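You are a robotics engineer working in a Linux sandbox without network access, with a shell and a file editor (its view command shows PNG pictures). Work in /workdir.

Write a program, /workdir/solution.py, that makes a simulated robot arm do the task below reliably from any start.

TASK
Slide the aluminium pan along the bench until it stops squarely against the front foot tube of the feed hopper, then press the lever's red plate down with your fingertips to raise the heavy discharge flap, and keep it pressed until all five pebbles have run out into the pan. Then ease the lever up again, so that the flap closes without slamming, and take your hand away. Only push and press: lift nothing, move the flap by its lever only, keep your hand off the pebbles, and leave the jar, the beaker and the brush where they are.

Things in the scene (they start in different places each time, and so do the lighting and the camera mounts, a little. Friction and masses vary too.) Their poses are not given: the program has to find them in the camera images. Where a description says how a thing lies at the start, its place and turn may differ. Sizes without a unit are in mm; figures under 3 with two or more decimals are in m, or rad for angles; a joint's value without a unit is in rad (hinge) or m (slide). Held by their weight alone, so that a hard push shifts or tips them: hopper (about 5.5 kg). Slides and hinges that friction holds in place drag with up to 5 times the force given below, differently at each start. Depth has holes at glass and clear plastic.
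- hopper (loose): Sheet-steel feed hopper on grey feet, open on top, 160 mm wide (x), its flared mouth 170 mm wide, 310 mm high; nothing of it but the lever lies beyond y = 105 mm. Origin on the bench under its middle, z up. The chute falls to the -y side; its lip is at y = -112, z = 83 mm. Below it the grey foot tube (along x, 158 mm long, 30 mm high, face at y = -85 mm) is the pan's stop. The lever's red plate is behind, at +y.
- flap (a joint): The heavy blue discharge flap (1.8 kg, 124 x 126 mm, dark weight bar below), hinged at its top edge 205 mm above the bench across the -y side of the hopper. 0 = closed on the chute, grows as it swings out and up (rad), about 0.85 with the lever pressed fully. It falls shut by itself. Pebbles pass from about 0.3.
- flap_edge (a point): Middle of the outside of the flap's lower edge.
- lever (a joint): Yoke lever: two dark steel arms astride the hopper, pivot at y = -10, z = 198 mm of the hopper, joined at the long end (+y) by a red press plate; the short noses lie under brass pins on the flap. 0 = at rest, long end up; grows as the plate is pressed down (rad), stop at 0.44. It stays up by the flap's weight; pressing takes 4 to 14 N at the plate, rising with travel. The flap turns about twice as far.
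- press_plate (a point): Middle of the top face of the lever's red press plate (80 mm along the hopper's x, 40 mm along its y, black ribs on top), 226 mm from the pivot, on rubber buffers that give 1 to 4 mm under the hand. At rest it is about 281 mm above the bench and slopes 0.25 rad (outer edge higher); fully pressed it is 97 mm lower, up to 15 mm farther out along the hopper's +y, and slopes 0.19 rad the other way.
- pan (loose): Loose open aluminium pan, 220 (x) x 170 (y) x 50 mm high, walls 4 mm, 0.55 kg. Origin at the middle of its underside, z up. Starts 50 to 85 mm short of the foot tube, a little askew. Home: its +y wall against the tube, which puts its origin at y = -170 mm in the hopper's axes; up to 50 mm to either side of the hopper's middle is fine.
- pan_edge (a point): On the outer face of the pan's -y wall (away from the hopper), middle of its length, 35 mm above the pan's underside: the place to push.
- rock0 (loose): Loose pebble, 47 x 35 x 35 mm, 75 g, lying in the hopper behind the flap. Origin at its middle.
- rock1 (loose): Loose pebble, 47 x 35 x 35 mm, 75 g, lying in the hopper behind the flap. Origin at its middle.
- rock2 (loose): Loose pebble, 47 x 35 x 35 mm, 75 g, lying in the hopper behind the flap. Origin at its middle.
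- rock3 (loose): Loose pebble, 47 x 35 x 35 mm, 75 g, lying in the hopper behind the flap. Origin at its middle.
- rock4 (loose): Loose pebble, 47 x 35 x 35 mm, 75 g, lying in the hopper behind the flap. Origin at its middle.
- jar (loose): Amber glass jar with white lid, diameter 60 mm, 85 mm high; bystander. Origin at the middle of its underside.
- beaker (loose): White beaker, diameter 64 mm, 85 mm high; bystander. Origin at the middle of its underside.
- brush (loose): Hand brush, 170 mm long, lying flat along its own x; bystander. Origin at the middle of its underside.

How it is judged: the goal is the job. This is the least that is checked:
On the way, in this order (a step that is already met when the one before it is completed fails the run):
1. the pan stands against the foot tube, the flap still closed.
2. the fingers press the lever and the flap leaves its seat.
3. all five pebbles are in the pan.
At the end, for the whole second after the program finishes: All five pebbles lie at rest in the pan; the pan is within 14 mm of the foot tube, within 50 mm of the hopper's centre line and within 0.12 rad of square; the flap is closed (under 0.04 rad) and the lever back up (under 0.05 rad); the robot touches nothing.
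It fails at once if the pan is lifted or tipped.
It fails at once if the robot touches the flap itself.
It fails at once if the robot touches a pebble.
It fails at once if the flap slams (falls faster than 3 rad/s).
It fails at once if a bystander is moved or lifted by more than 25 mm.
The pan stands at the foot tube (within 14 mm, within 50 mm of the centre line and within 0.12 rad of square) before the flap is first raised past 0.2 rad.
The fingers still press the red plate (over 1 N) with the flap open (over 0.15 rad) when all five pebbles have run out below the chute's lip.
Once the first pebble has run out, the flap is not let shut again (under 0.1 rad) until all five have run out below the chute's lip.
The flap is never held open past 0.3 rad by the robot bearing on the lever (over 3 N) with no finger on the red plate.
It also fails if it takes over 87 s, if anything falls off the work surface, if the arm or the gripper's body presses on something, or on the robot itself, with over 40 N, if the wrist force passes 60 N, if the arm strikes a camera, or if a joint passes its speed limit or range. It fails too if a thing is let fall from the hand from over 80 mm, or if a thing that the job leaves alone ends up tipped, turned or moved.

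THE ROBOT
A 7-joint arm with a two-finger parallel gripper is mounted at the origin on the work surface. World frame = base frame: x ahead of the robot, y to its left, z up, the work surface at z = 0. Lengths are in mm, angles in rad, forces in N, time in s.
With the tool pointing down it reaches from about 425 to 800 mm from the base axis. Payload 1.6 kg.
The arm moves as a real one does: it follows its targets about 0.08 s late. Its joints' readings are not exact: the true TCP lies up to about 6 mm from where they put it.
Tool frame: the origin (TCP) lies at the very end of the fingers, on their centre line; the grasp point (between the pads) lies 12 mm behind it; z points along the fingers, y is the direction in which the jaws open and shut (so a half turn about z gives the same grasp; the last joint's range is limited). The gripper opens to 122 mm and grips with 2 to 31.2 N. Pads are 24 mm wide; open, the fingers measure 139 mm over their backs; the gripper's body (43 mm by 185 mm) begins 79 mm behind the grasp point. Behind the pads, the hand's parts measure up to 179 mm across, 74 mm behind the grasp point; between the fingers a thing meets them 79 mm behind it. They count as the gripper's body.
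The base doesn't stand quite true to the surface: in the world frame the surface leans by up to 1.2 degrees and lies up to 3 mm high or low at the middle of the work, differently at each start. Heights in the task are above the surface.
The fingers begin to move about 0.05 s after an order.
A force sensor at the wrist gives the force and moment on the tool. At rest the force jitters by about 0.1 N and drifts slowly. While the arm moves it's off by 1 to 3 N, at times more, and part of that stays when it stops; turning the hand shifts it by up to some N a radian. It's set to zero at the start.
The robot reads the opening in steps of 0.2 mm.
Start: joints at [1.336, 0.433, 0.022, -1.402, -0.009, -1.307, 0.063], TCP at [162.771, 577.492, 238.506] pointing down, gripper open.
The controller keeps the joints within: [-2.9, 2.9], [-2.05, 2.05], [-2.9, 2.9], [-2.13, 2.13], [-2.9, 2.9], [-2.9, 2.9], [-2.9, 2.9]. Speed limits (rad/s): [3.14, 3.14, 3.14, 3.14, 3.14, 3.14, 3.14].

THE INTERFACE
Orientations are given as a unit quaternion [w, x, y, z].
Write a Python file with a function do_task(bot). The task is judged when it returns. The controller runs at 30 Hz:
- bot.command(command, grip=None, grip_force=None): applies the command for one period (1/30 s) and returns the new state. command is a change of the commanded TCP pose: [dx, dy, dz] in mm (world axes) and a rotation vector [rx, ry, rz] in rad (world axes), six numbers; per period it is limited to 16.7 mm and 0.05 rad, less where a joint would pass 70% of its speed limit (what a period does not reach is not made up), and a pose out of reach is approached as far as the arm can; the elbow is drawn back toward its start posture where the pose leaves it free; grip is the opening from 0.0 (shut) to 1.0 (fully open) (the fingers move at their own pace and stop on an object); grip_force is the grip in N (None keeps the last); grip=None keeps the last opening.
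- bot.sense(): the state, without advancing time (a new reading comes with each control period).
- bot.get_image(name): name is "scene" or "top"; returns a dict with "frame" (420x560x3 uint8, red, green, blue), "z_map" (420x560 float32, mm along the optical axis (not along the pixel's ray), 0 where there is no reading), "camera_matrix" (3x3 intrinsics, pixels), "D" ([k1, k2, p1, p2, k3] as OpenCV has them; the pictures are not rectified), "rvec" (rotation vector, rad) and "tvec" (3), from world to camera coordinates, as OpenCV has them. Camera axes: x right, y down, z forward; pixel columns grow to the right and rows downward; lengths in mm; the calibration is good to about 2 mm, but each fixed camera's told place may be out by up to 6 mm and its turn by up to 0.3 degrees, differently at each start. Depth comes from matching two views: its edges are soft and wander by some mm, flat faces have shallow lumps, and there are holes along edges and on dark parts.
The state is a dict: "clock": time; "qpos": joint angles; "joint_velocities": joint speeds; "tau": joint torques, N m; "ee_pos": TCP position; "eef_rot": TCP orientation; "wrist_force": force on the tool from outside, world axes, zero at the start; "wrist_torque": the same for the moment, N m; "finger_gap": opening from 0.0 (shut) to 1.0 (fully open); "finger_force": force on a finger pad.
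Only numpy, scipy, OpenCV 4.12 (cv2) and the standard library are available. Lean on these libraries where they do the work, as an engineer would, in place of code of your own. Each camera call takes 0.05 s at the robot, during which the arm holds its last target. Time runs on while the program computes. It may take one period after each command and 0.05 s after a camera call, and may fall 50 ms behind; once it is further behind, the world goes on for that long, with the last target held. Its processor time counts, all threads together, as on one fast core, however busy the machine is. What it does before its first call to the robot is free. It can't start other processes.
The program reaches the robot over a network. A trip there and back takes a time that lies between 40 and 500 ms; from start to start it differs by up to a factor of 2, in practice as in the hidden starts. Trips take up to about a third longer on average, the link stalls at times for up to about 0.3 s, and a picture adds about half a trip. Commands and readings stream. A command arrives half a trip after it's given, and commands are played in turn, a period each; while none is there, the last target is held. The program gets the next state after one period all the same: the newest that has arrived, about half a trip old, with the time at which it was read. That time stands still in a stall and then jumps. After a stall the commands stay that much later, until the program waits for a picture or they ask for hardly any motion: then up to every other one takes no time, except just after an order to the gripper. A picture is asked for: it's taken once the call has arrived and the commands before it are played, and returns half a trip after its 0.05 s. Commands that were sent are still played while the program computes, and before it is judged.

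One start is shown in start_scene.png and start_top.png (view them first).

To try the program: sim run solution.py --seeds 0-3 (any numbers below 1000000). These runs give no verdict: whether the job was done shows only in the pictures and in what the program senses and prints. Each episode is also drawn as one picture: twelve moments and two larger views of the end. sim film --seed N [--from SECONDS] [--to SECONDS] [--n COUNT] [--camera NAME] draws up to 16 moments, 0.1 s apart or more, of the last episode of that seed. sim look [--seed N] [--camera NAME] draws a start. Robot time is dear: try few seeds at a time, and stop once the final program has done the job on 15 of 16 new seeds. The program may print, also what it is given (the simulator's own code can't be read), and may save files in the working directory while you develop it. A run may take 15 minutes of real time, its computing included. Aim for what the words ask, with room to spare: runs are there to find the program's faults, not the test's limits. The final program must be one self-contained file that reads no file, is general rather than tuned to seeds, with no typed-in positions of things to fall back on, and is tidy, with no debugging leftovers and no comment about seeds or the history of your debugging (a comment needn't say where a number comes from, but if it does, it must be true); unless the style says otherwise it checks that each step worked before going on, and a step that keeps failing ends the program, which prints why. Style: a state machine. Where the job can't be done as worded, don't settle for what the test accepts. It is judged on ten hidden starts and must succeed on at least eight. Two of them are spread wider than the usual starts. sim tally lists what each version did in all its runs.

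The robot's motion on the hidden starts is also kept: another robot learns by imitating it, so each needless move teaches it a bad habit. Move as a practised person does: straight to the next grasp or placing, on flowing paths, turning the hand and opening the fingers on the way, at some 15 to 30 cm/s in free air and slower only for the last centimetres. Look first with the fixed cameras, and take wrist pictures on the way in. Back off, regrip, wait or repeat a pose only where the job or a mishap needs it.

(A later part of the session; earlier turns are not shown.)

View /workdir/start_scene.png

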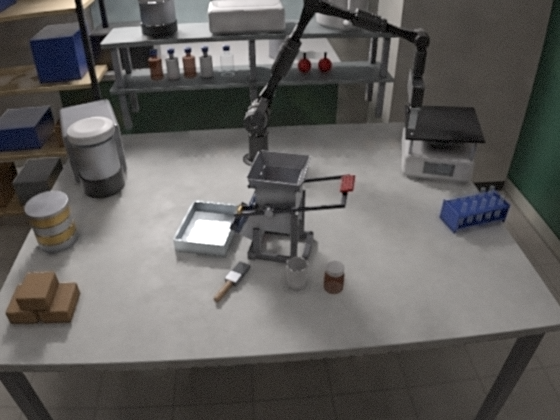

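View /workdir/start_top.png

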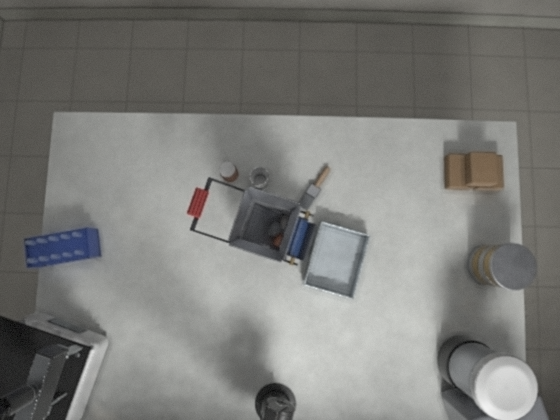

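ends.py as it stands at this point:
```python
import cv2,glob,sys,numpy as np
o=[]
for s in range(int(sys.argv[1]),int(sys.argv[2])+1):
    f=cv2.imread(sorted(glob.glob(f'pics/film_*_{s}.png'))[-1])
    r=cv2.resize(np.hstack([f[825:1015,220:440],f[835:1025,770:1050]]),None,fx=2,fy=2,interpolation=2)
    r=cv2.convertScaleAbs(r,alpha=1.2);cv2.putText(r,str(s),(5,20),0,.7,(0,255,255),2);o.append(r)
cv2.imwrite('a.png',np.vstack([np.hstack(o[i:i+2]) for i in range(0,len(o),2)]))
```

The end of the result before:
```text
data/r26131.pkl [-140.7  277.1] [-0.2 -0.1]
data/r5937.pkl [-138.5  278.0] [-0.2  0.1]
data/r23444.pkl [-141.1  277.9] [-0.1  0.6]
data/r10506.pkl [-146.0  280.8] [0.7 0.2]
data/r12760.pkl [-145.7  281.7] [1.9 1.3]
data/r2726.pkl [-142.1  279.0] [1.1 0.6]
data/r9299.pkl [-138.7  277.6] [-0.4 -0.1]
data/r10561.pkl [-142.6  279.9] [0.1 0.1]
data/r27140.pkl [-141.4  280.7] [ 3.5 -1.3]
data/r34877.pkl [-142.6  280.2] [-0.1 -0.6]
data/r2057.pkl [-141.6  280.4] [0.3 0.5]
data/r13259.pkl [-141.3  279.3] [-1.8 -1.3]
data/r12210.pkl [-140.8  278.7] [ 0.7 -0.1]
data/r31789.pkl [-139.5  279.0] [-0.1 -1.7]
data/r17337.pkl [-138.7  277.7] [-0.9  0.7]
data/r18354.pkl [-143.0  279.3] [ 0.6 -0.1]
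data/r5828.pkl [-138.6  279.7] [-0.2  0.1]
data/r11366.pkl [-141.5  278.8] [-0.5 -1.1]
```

```bash
cd /workdir; sim run solution.py --seeds 300-307 | grep -v -e drawn -e printed | tee f1.txt; python3 ends.py 300 307
```

View /workdir/a.png

```text
seed 300: ran (21.69 s, 0.19 s of it while the program computed)
  peaks (forces smoothed over 0.04 s; joint_speed as a share of its limit): {'wrist_N': 9.48, 'joint_speed': 0.23}
    Done: the pan is at the foot tube, the hopper is bare and the flap is closed.
seed 301: ran (22.12 s, 0.18 s of it while the program computed)
  peaks (forces smoothed over 0.04 s; joint_speed as a share of its limit): {'wrist_N': 10.91, 'joint_speed': 0.25}
    Done: the pan is at the foot tube, the hopper is bare and the flap is closed.
seed 302: ran (20.22 s, 0.21 s of it while the program computed)
  peaks (forces smoothed over 0.04 s; joint_speed as a share of its limit): {'wrist_N': 16.02, 'joint_speed': 0.3}
    Done: the pan is at the foot tube, the hopper is bare and the flap is closed.
seed 303: ran (19.6 s, 0.21 s of it while the program computed)
  peaks (forces smoothed over 0.04 s; joint_speed as a share of its limit): {'wrist_N': 9.45, 'joint_speed': 0.23}
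    Done: the pan is at the foot tube, the hopper is bare and the flap is closed.
seed 304: ran (18.57 s, 0.22 s of it while the program computed)
  peaks (forces smoothed over 0.04 s; joint_speed as a share of its limit): {'wrist_N': 10.68, 'joint_speed': 0.28}
    Done: the pan is at the foot tube, the hopper is bare and the flap is closed.
seed 305: ran (19.9 s, 0.25 s of it while the program computed)
  peaks (forces smoothed over 0.04 s; joint_speed as a share of its limit): {'wrist_N': 14.34, 'joint_speed': 0.24}
    Done: the pan is at the foot tube, the hopper is bare and the flap is closed.
seed 306: ran (21.72 s, 0.27 s of it while the program computed)
  peaks (forces smoothed over 0.04 s; joint_speed as a share of its limit): {'wrist_N': 11.23, 'joint_speed': 0.29}
    Done: the pan is at the foot tube, the hopper is bare and the flap is closed.
seed 307: ran (19.44 s, 0.22 s of it while the program computed)
  peaks (forces smoothed over 0.04 s; joint_speed as a share of its limit): {'wrist_N': 15.63, 'joint_speed': 0.28}
    Done: the pan is at the foot tube, the hopper is bare and the flap is closed.
8 run
```

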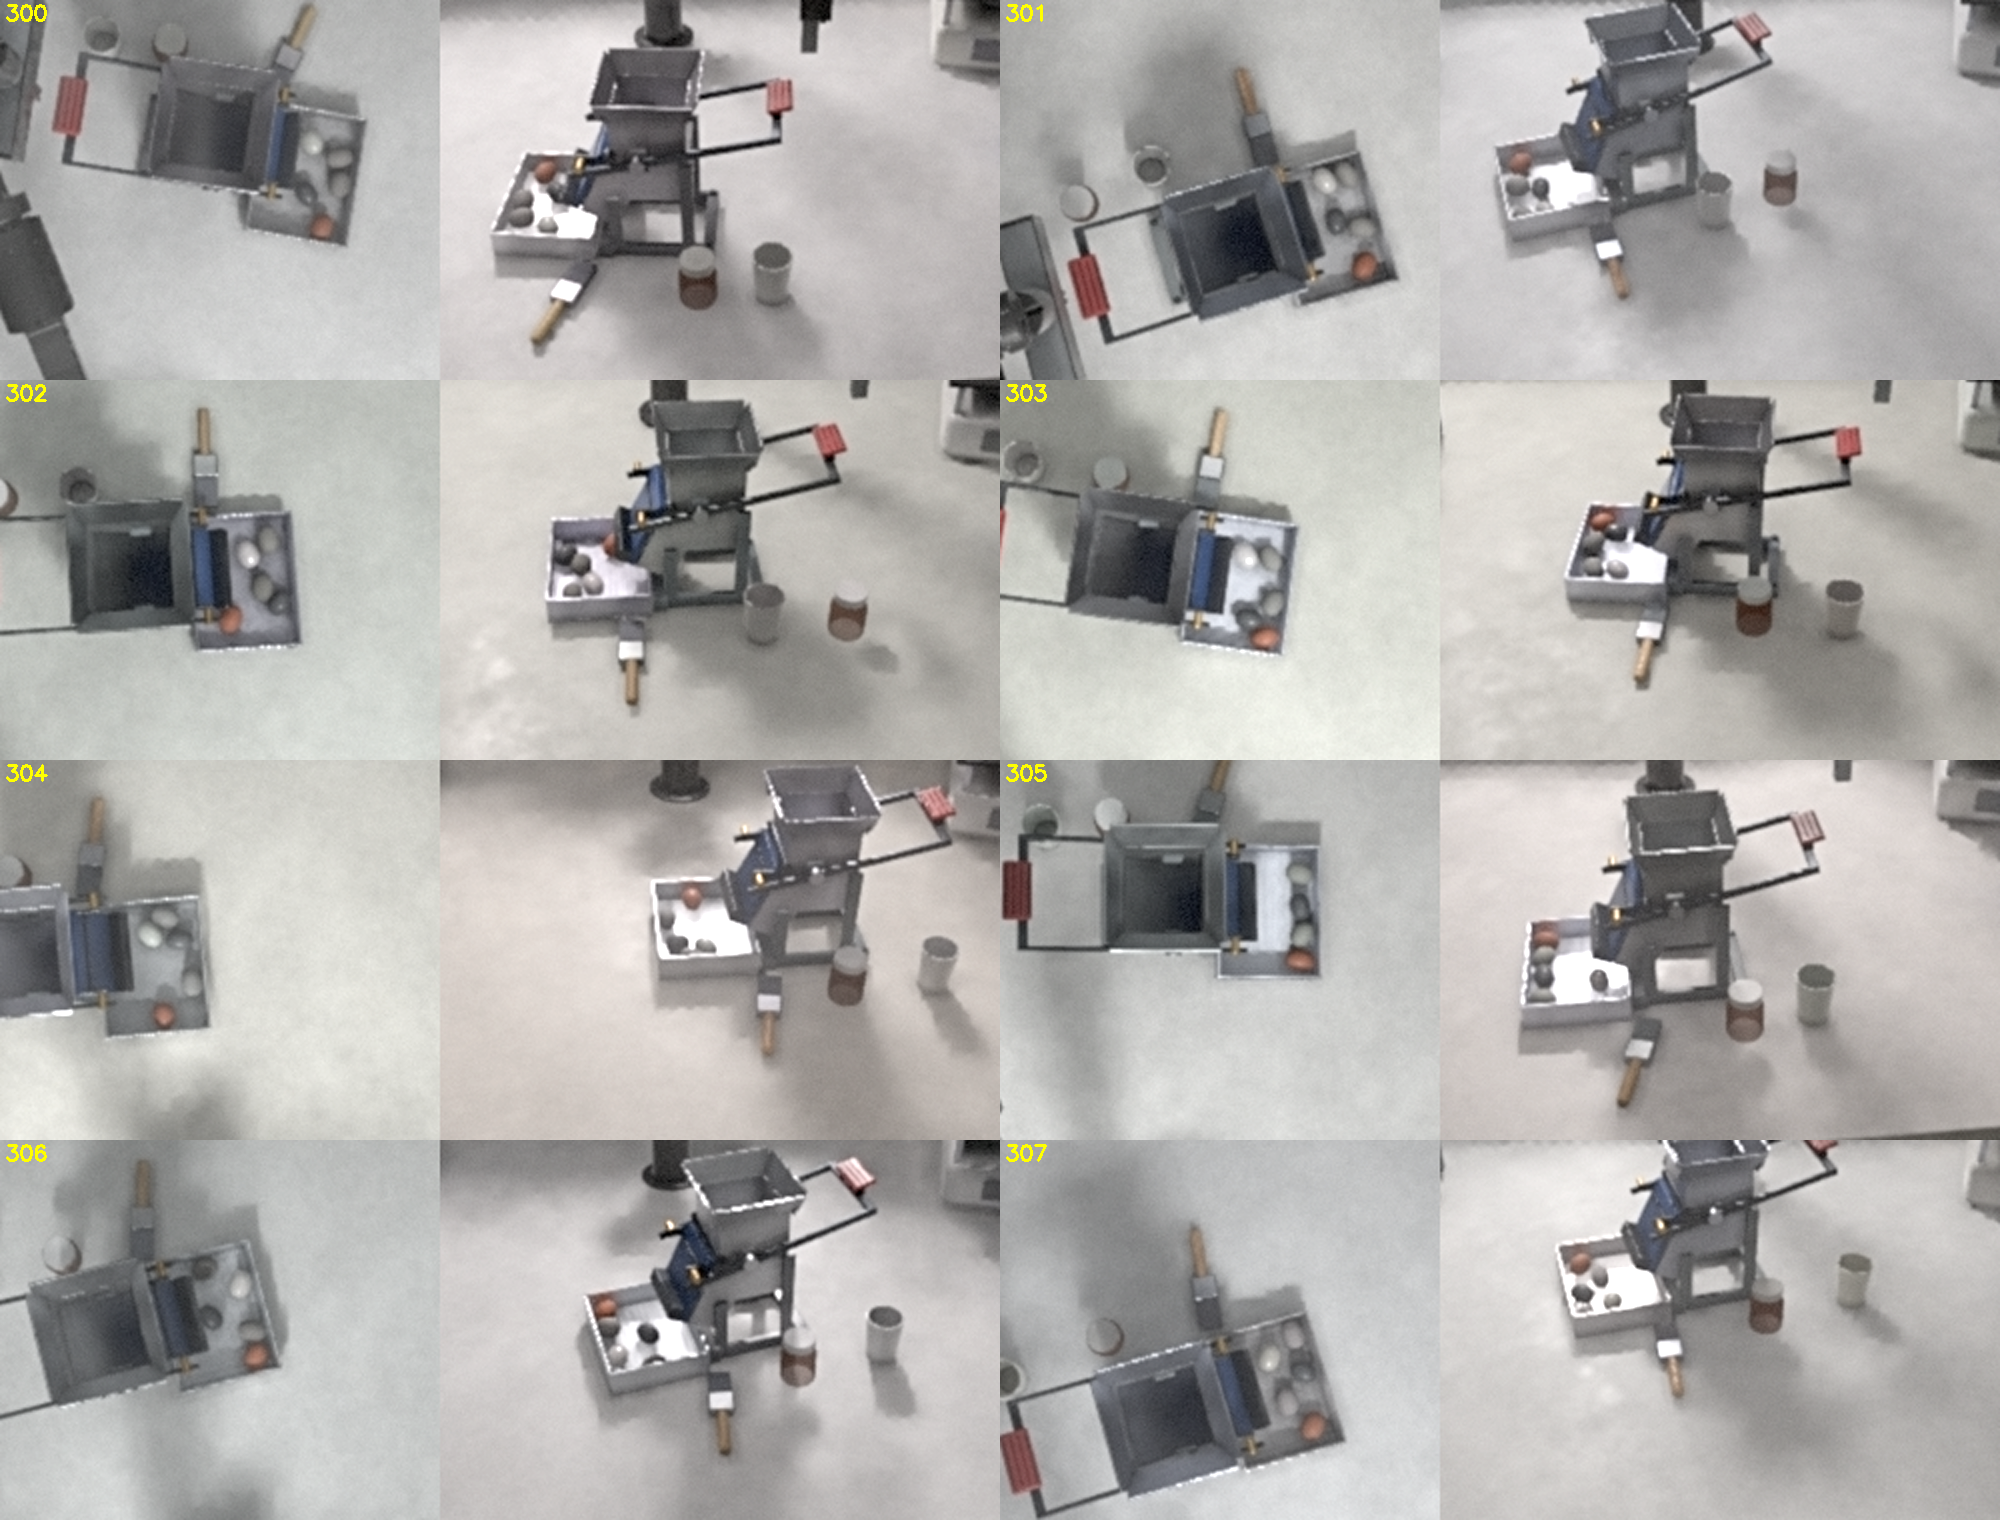

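```bash
cd /workdir; sim run solution.py --seeds 308-315 | grep -v -e drawn -e printed | tee f2.txt; python3 ends.py 308 315
for s in $(seq 300 315); do sim film --seed $s --n 2 --camera top >/dev/null; done
python3 - <<'E'
import cv2,glob,numpy as np
o=[]
for s in range(300,316):
    f=cv2.imread(glob.glob(f'pics/part_*_{s}.png')[-1]).astype(int)
    d=np.clip(128+2*(f[:,600:]-f[:,:600]),0,255).astype(np.uint8)[125:345,140:440]
    d=cv2.resize(d,None,fx=1.7,fy=1.7,interpolation=2);cv2.putText(d,str(s),(5,20),0,.7,(0,255,255),2);o.append(d)
cv2.imwrite('b.png',np.vstack([np.hstack(o[i:i+4]) for i in range(0,16,4)]))
E
```

View /workdir/a.png

View /workdir/b.png

```text
seed 308: ran (19.77 s, 0.16 s of it while the program computed)
  peaks (forces smoothed over 0.04 s; joint_speed as a share of its limit): {'wrist_N': 11.45, 'joint_speed': 0.28}
    Done: the pan is at the foot tube, the hopper is bare and the flap is closed.
seed 309: ran (19.89 s, 0.24 s of it while the program computed)
  peaks (forces smoothed over 0.04 s; joint_speed as a share of its limit): {'wrist_N': 13.67, 'joint_speed': 0.24}
    Done: the pan is at the foot tube, the hopper is bare and the flap is closed.
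seed 310: ran (19.67 s, 0.17 s of it while the program computed)
  peaks (forces smoothed over 0.04 s; joint_speed as a share of its limit): {'wrist_N': 14.65, 'joint_speed': 0.25}
    Done: the pan is at the foot tube, the hopper is bare and the flap is closed.
seed 311: ran (18.67 s, 0.25 s of it while the program computed)
  peaks (forces smoothed over 0.04 s; joint_speed as a share of its limit): {'wrist_N': 12.27, 'joint_speed': 0.25}
    Done: the pan is at the foot tube, the hopper is bare and the flap is closed.
seed 312: ran (20.31 s, 0.17 s of it while the program computed)
  peaks (forces smoothed over 0.04 s; joint_speed as a share of its limit): {'wrist_N': 14.22, 'joint_speed': 0.22}
    Only 4 pebbles show in the pan; the chute hides a part of it.
    Done: the pan is at the foot tube, the hopper is bare and the flap is closed.
seed 313: ran (19.23 s, 0.19 s of it while the program computed)
  peaks (forces smoothed over 0.04 s; joint_speed as a share of its limit): {'wrist_N': 11.03, 'joint_speed': 0.23}
    Only 4 pebbles show in the pan; the chute hides a part of it.
    Done: the pan is at the foot tube, the hopper is bare and the flap is closed.
seed 314: ran (19.3 s, 0.16 s of it while the program computed)
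  peaks (forces smoothed over 0.04 s; joint_speed as a share of its limit): {'wrist_N': 12.57, 'joint_speed': 0.23}
    Done: the pan is at the foot tube, the hopper is bare and the flap is closed.
seed 315: ran (21.96 s, 0.28 s of it while the program computed)
  peaks (forces smoothed over 0.04 s; joint_speed as a share of its limit): {'wrist_N': 13.45, 'joint_speed': 0.26}
    Done: the pan is at the foot tube, the hopper is bare and the flap is closed.
8 run
```

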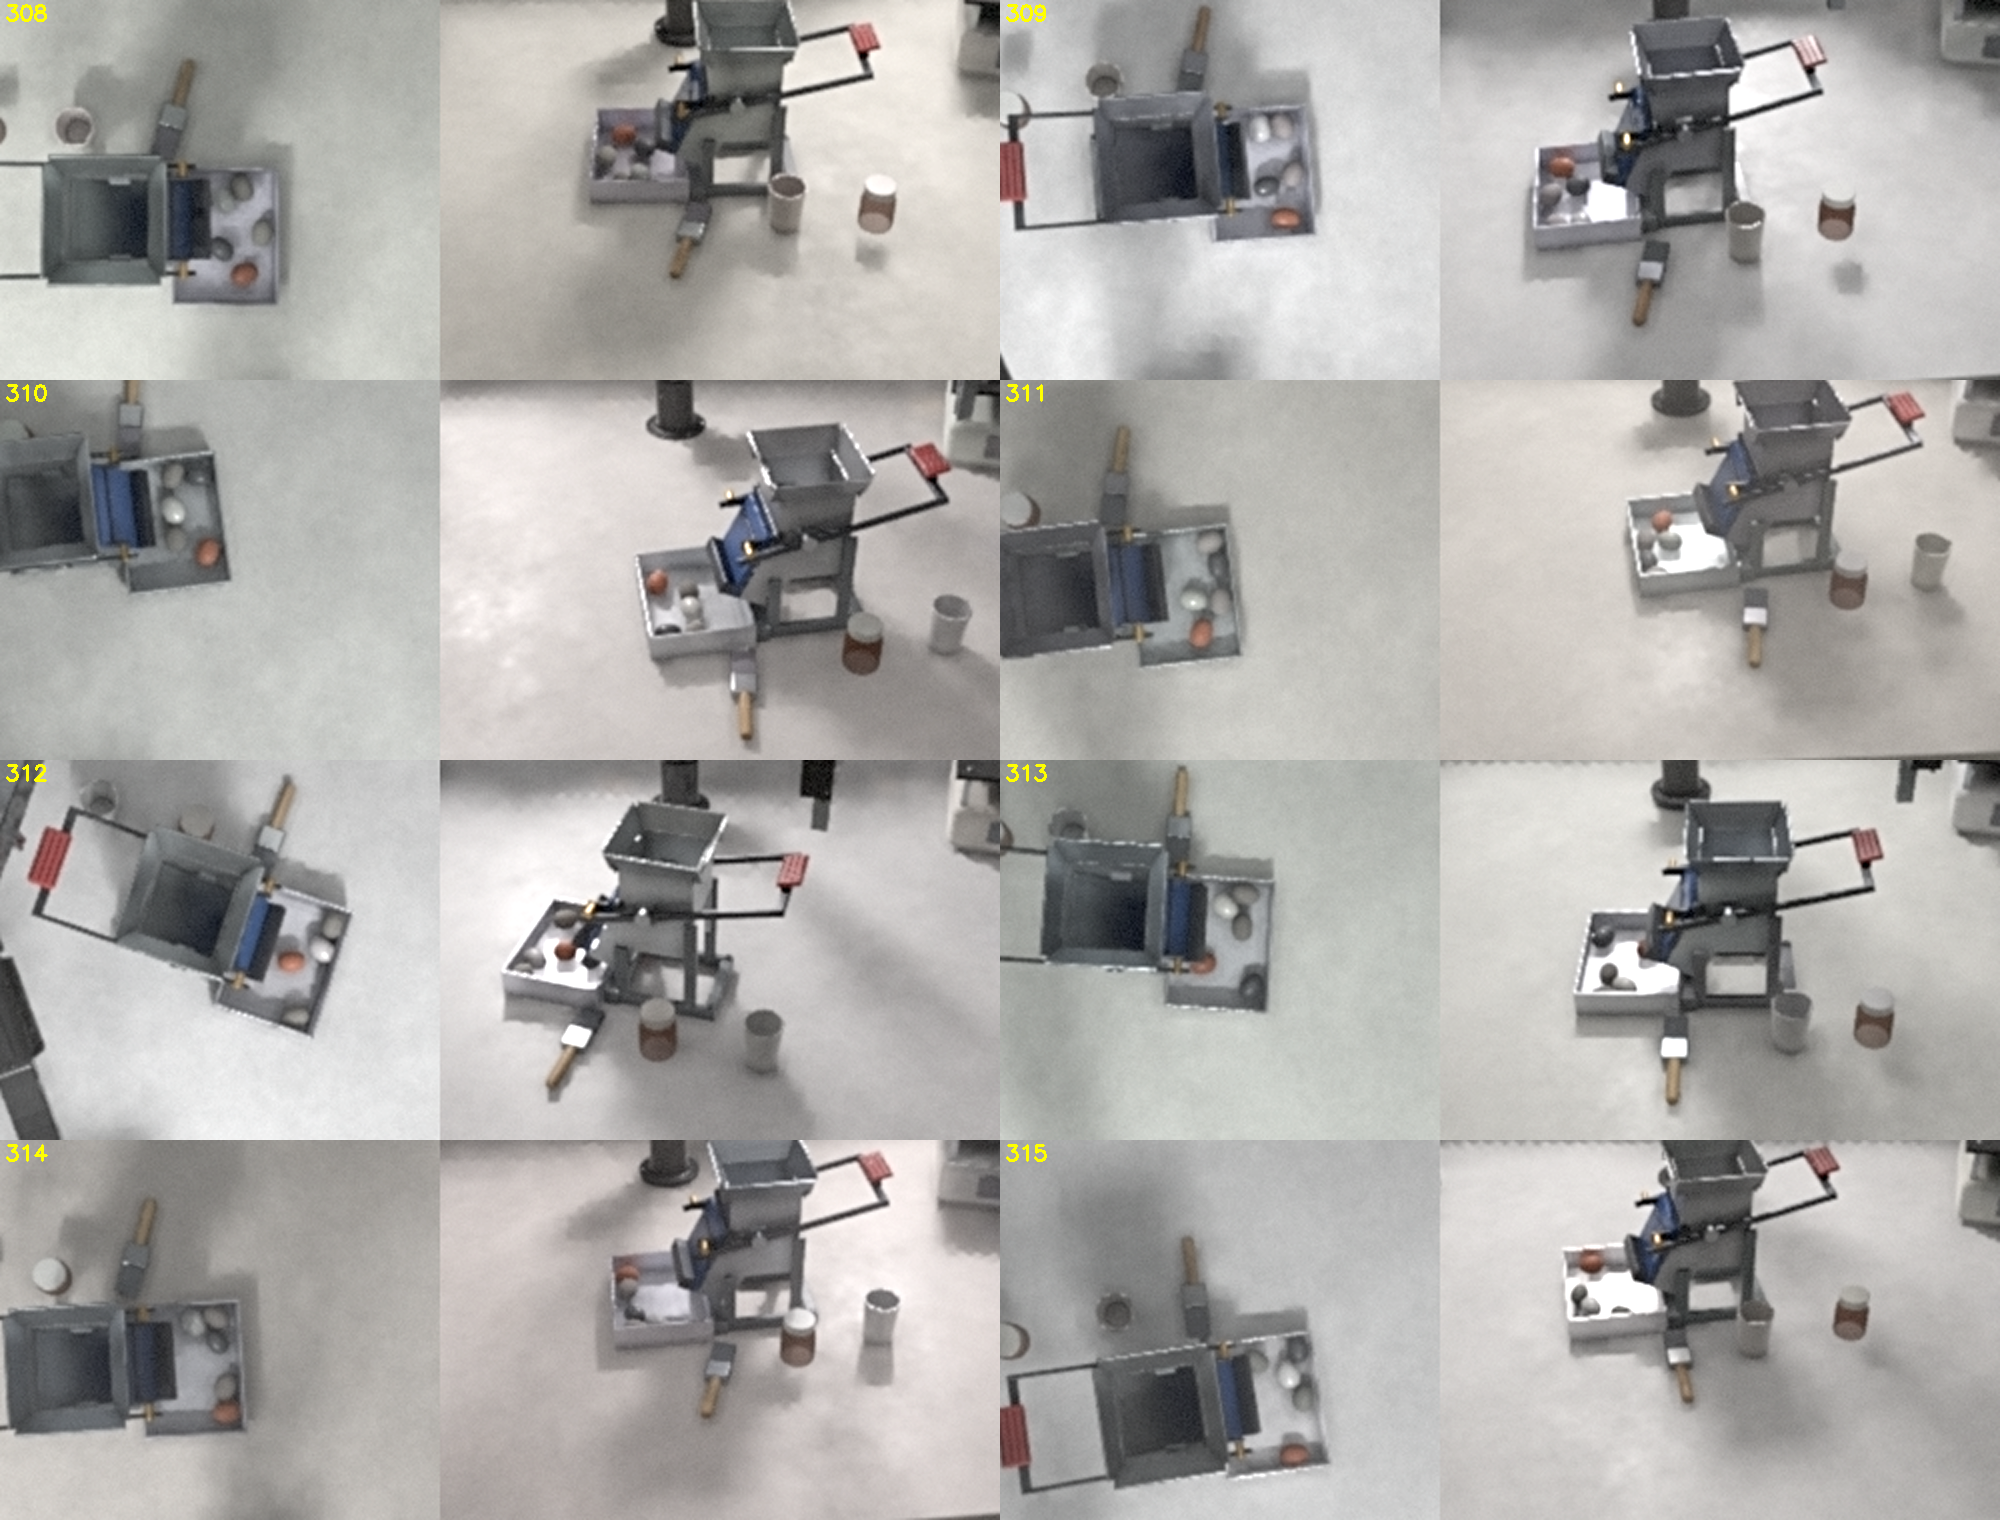

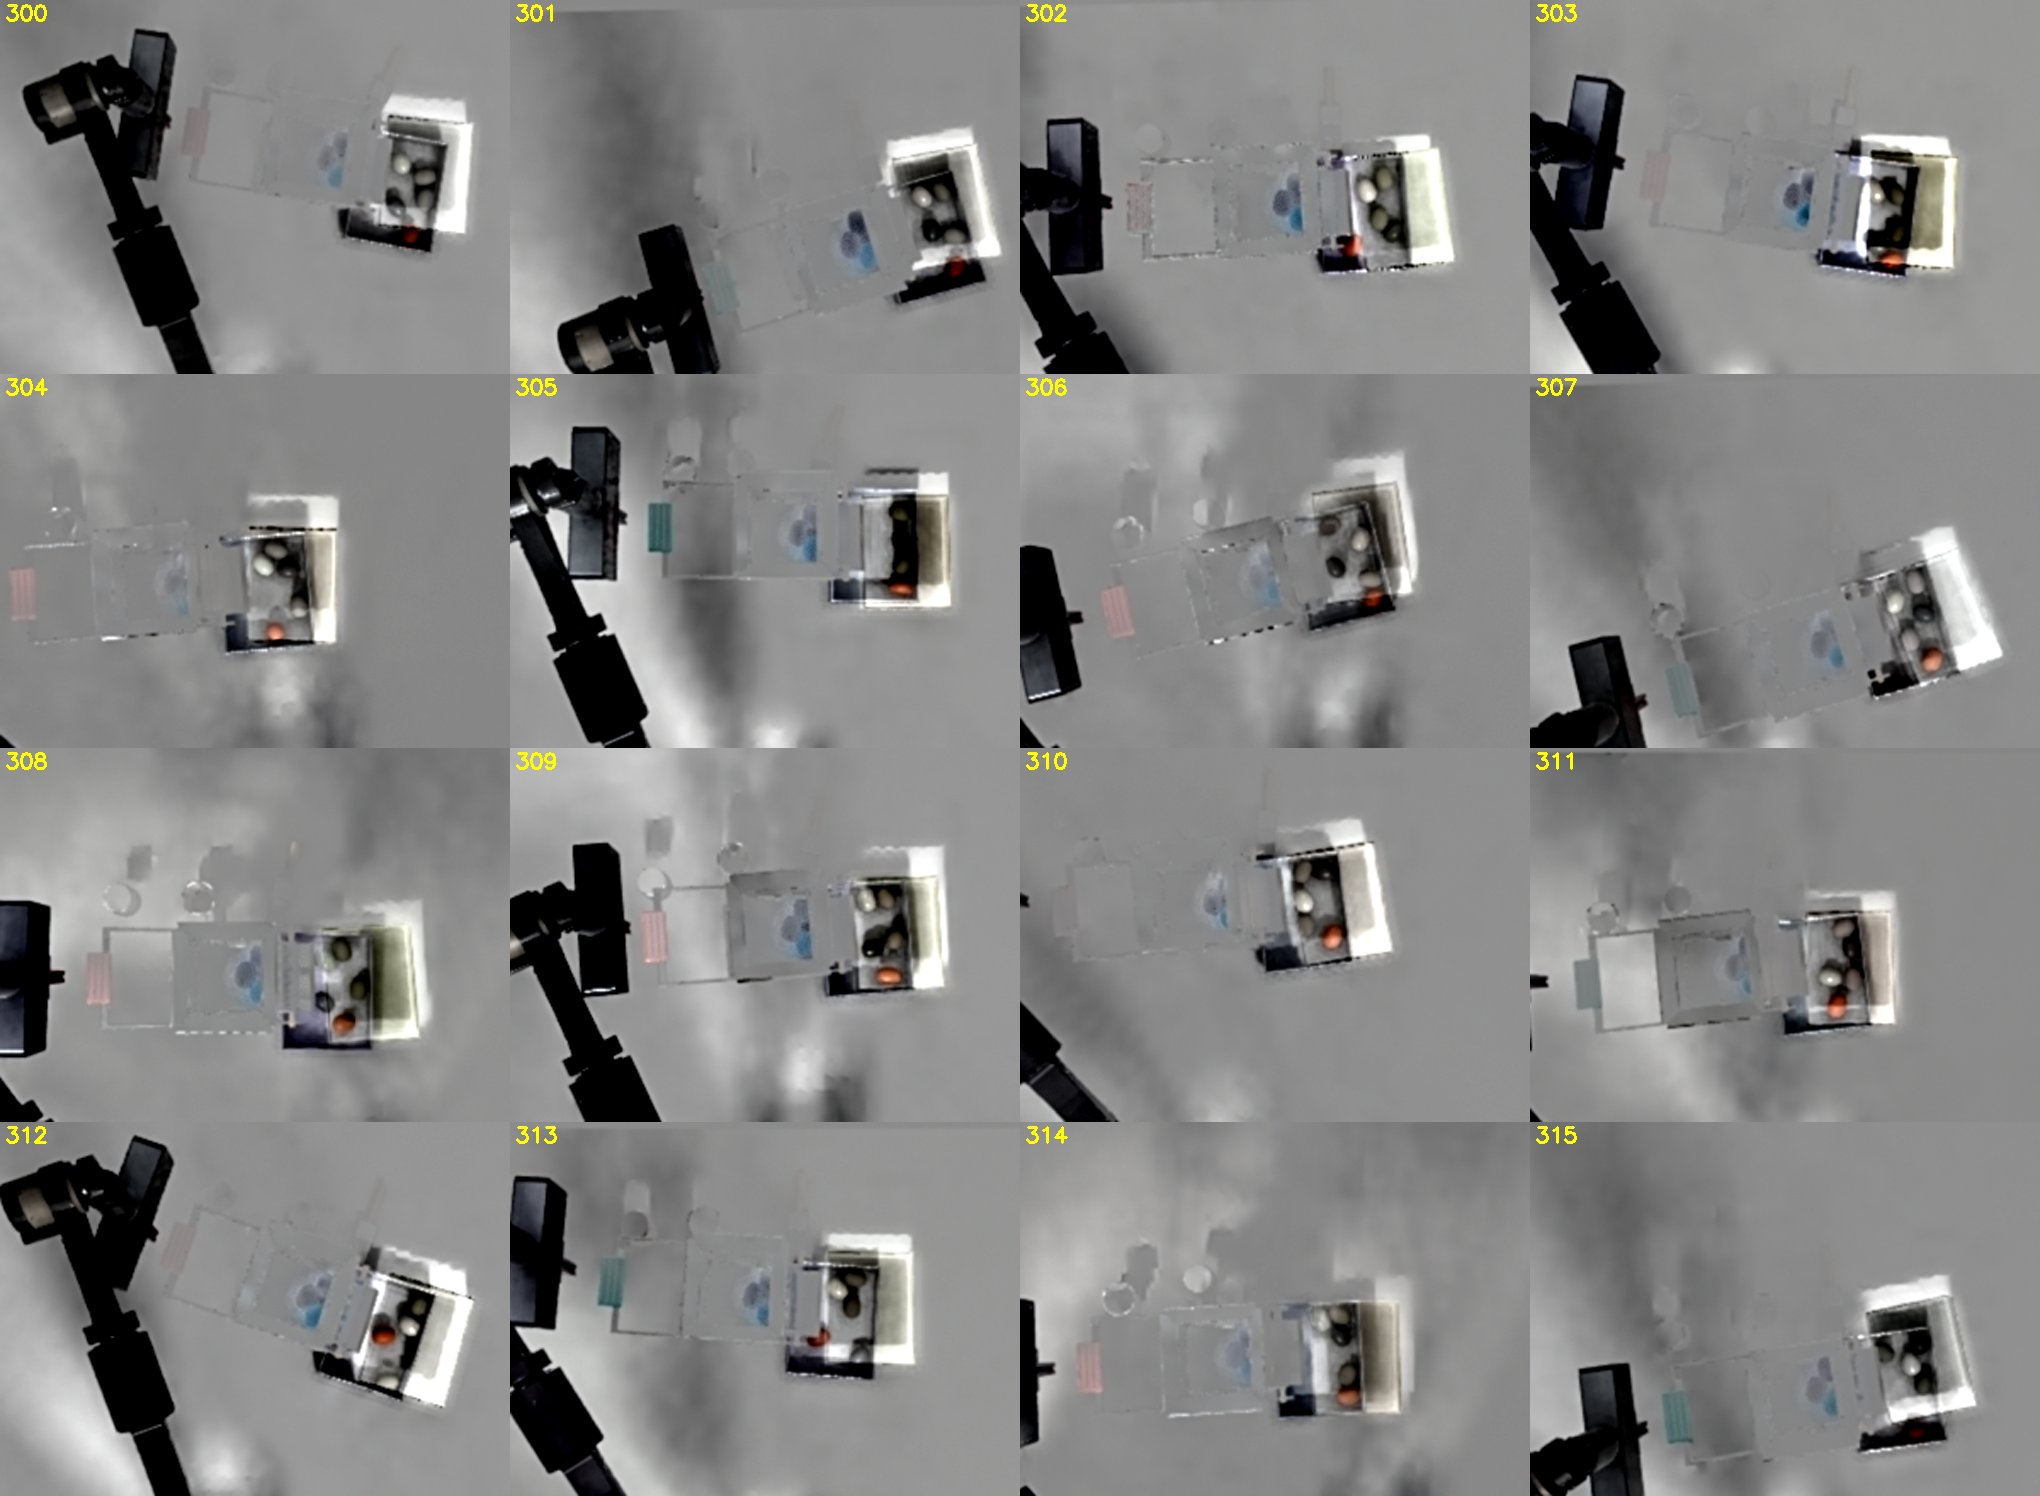

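```bash
cd /workdir; sim tally | tail -15; python3 - <<'E'
import re
s=open('solution.py').read()
names=set(re.findall(r'\b[A-Z][A-Z_]{2,}\b',s))|set(re.findall(r'def (\w+)',s))
print('unused:',[n for n in names if len(re.findall(r'\b'+n+r'\b',s))<2]);print(len(s.splitlines()))
E
grep -n -i -e 'print(' -e seed -e 'open(' solution.py
```

```text
version 1, grab.py: 8 runs, on seeds 0-7; peak wrist force 2 N, highest fall 0 mm, largest shift of a thing to be left alone 0 mm
version 2, dev.py: 2 runs, on seeds 0-1; peak wrist force 13 N, highest fall 60 mm, largest shift of a thing to be left alone 20 mm
version 3, dev.py: 4 runs, on seeds 0,2,6-7; peak wrist force 15 N, highest fall 49 mm, largest shift of a thing to be left alone 0 mm
version 4, dev.py: 6 runs, on seeds 1,3-6,8; peak wrist force 15 N, highest fall 54 mm, largest shift of a thing to be left alone 0 mm
version 5, devi.py: 1 runs, on seeds 7; peak wrist force 14 N, highest fall 49 mm, largest shift of a thing to be left alone 0 mm
version 6, dev.py: 8 runs, on seeds 100-107; peak wrist force 15 N, highest fall 60 mm, largest shift of a thing to be left alone 0 mm
version 7, dev.py: 3 runs, on seeds 105-106,205; peak wrist force 13 N, highest fall 46 mm, largest shift of a thing to be left alone 0 mm
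version 8, solution.py: 8 runs, on seeds 200-207; peak wrist force 14 N, highest fall 59 mm, largest shift of a thing to be left alone 0 mm
version 9, solution.py as it stands: 16 runs, on seeds 300-315; peak wrist force 16 N, highest fall 60 mm, largest shift of a thing to be left alone 0 mm
unused: ['TCP', 'do_task']
696
496:        print(f"{'Trying again' if again else 'Giving up'} ({state.__name__}): {reason}")
684:            print(f"Only {seen} pebbles show in the pan; the chute hides a part of it.")
692:        print("Done: the pan is at the foot tube, the hopper is bare and the flap is closed.")
```

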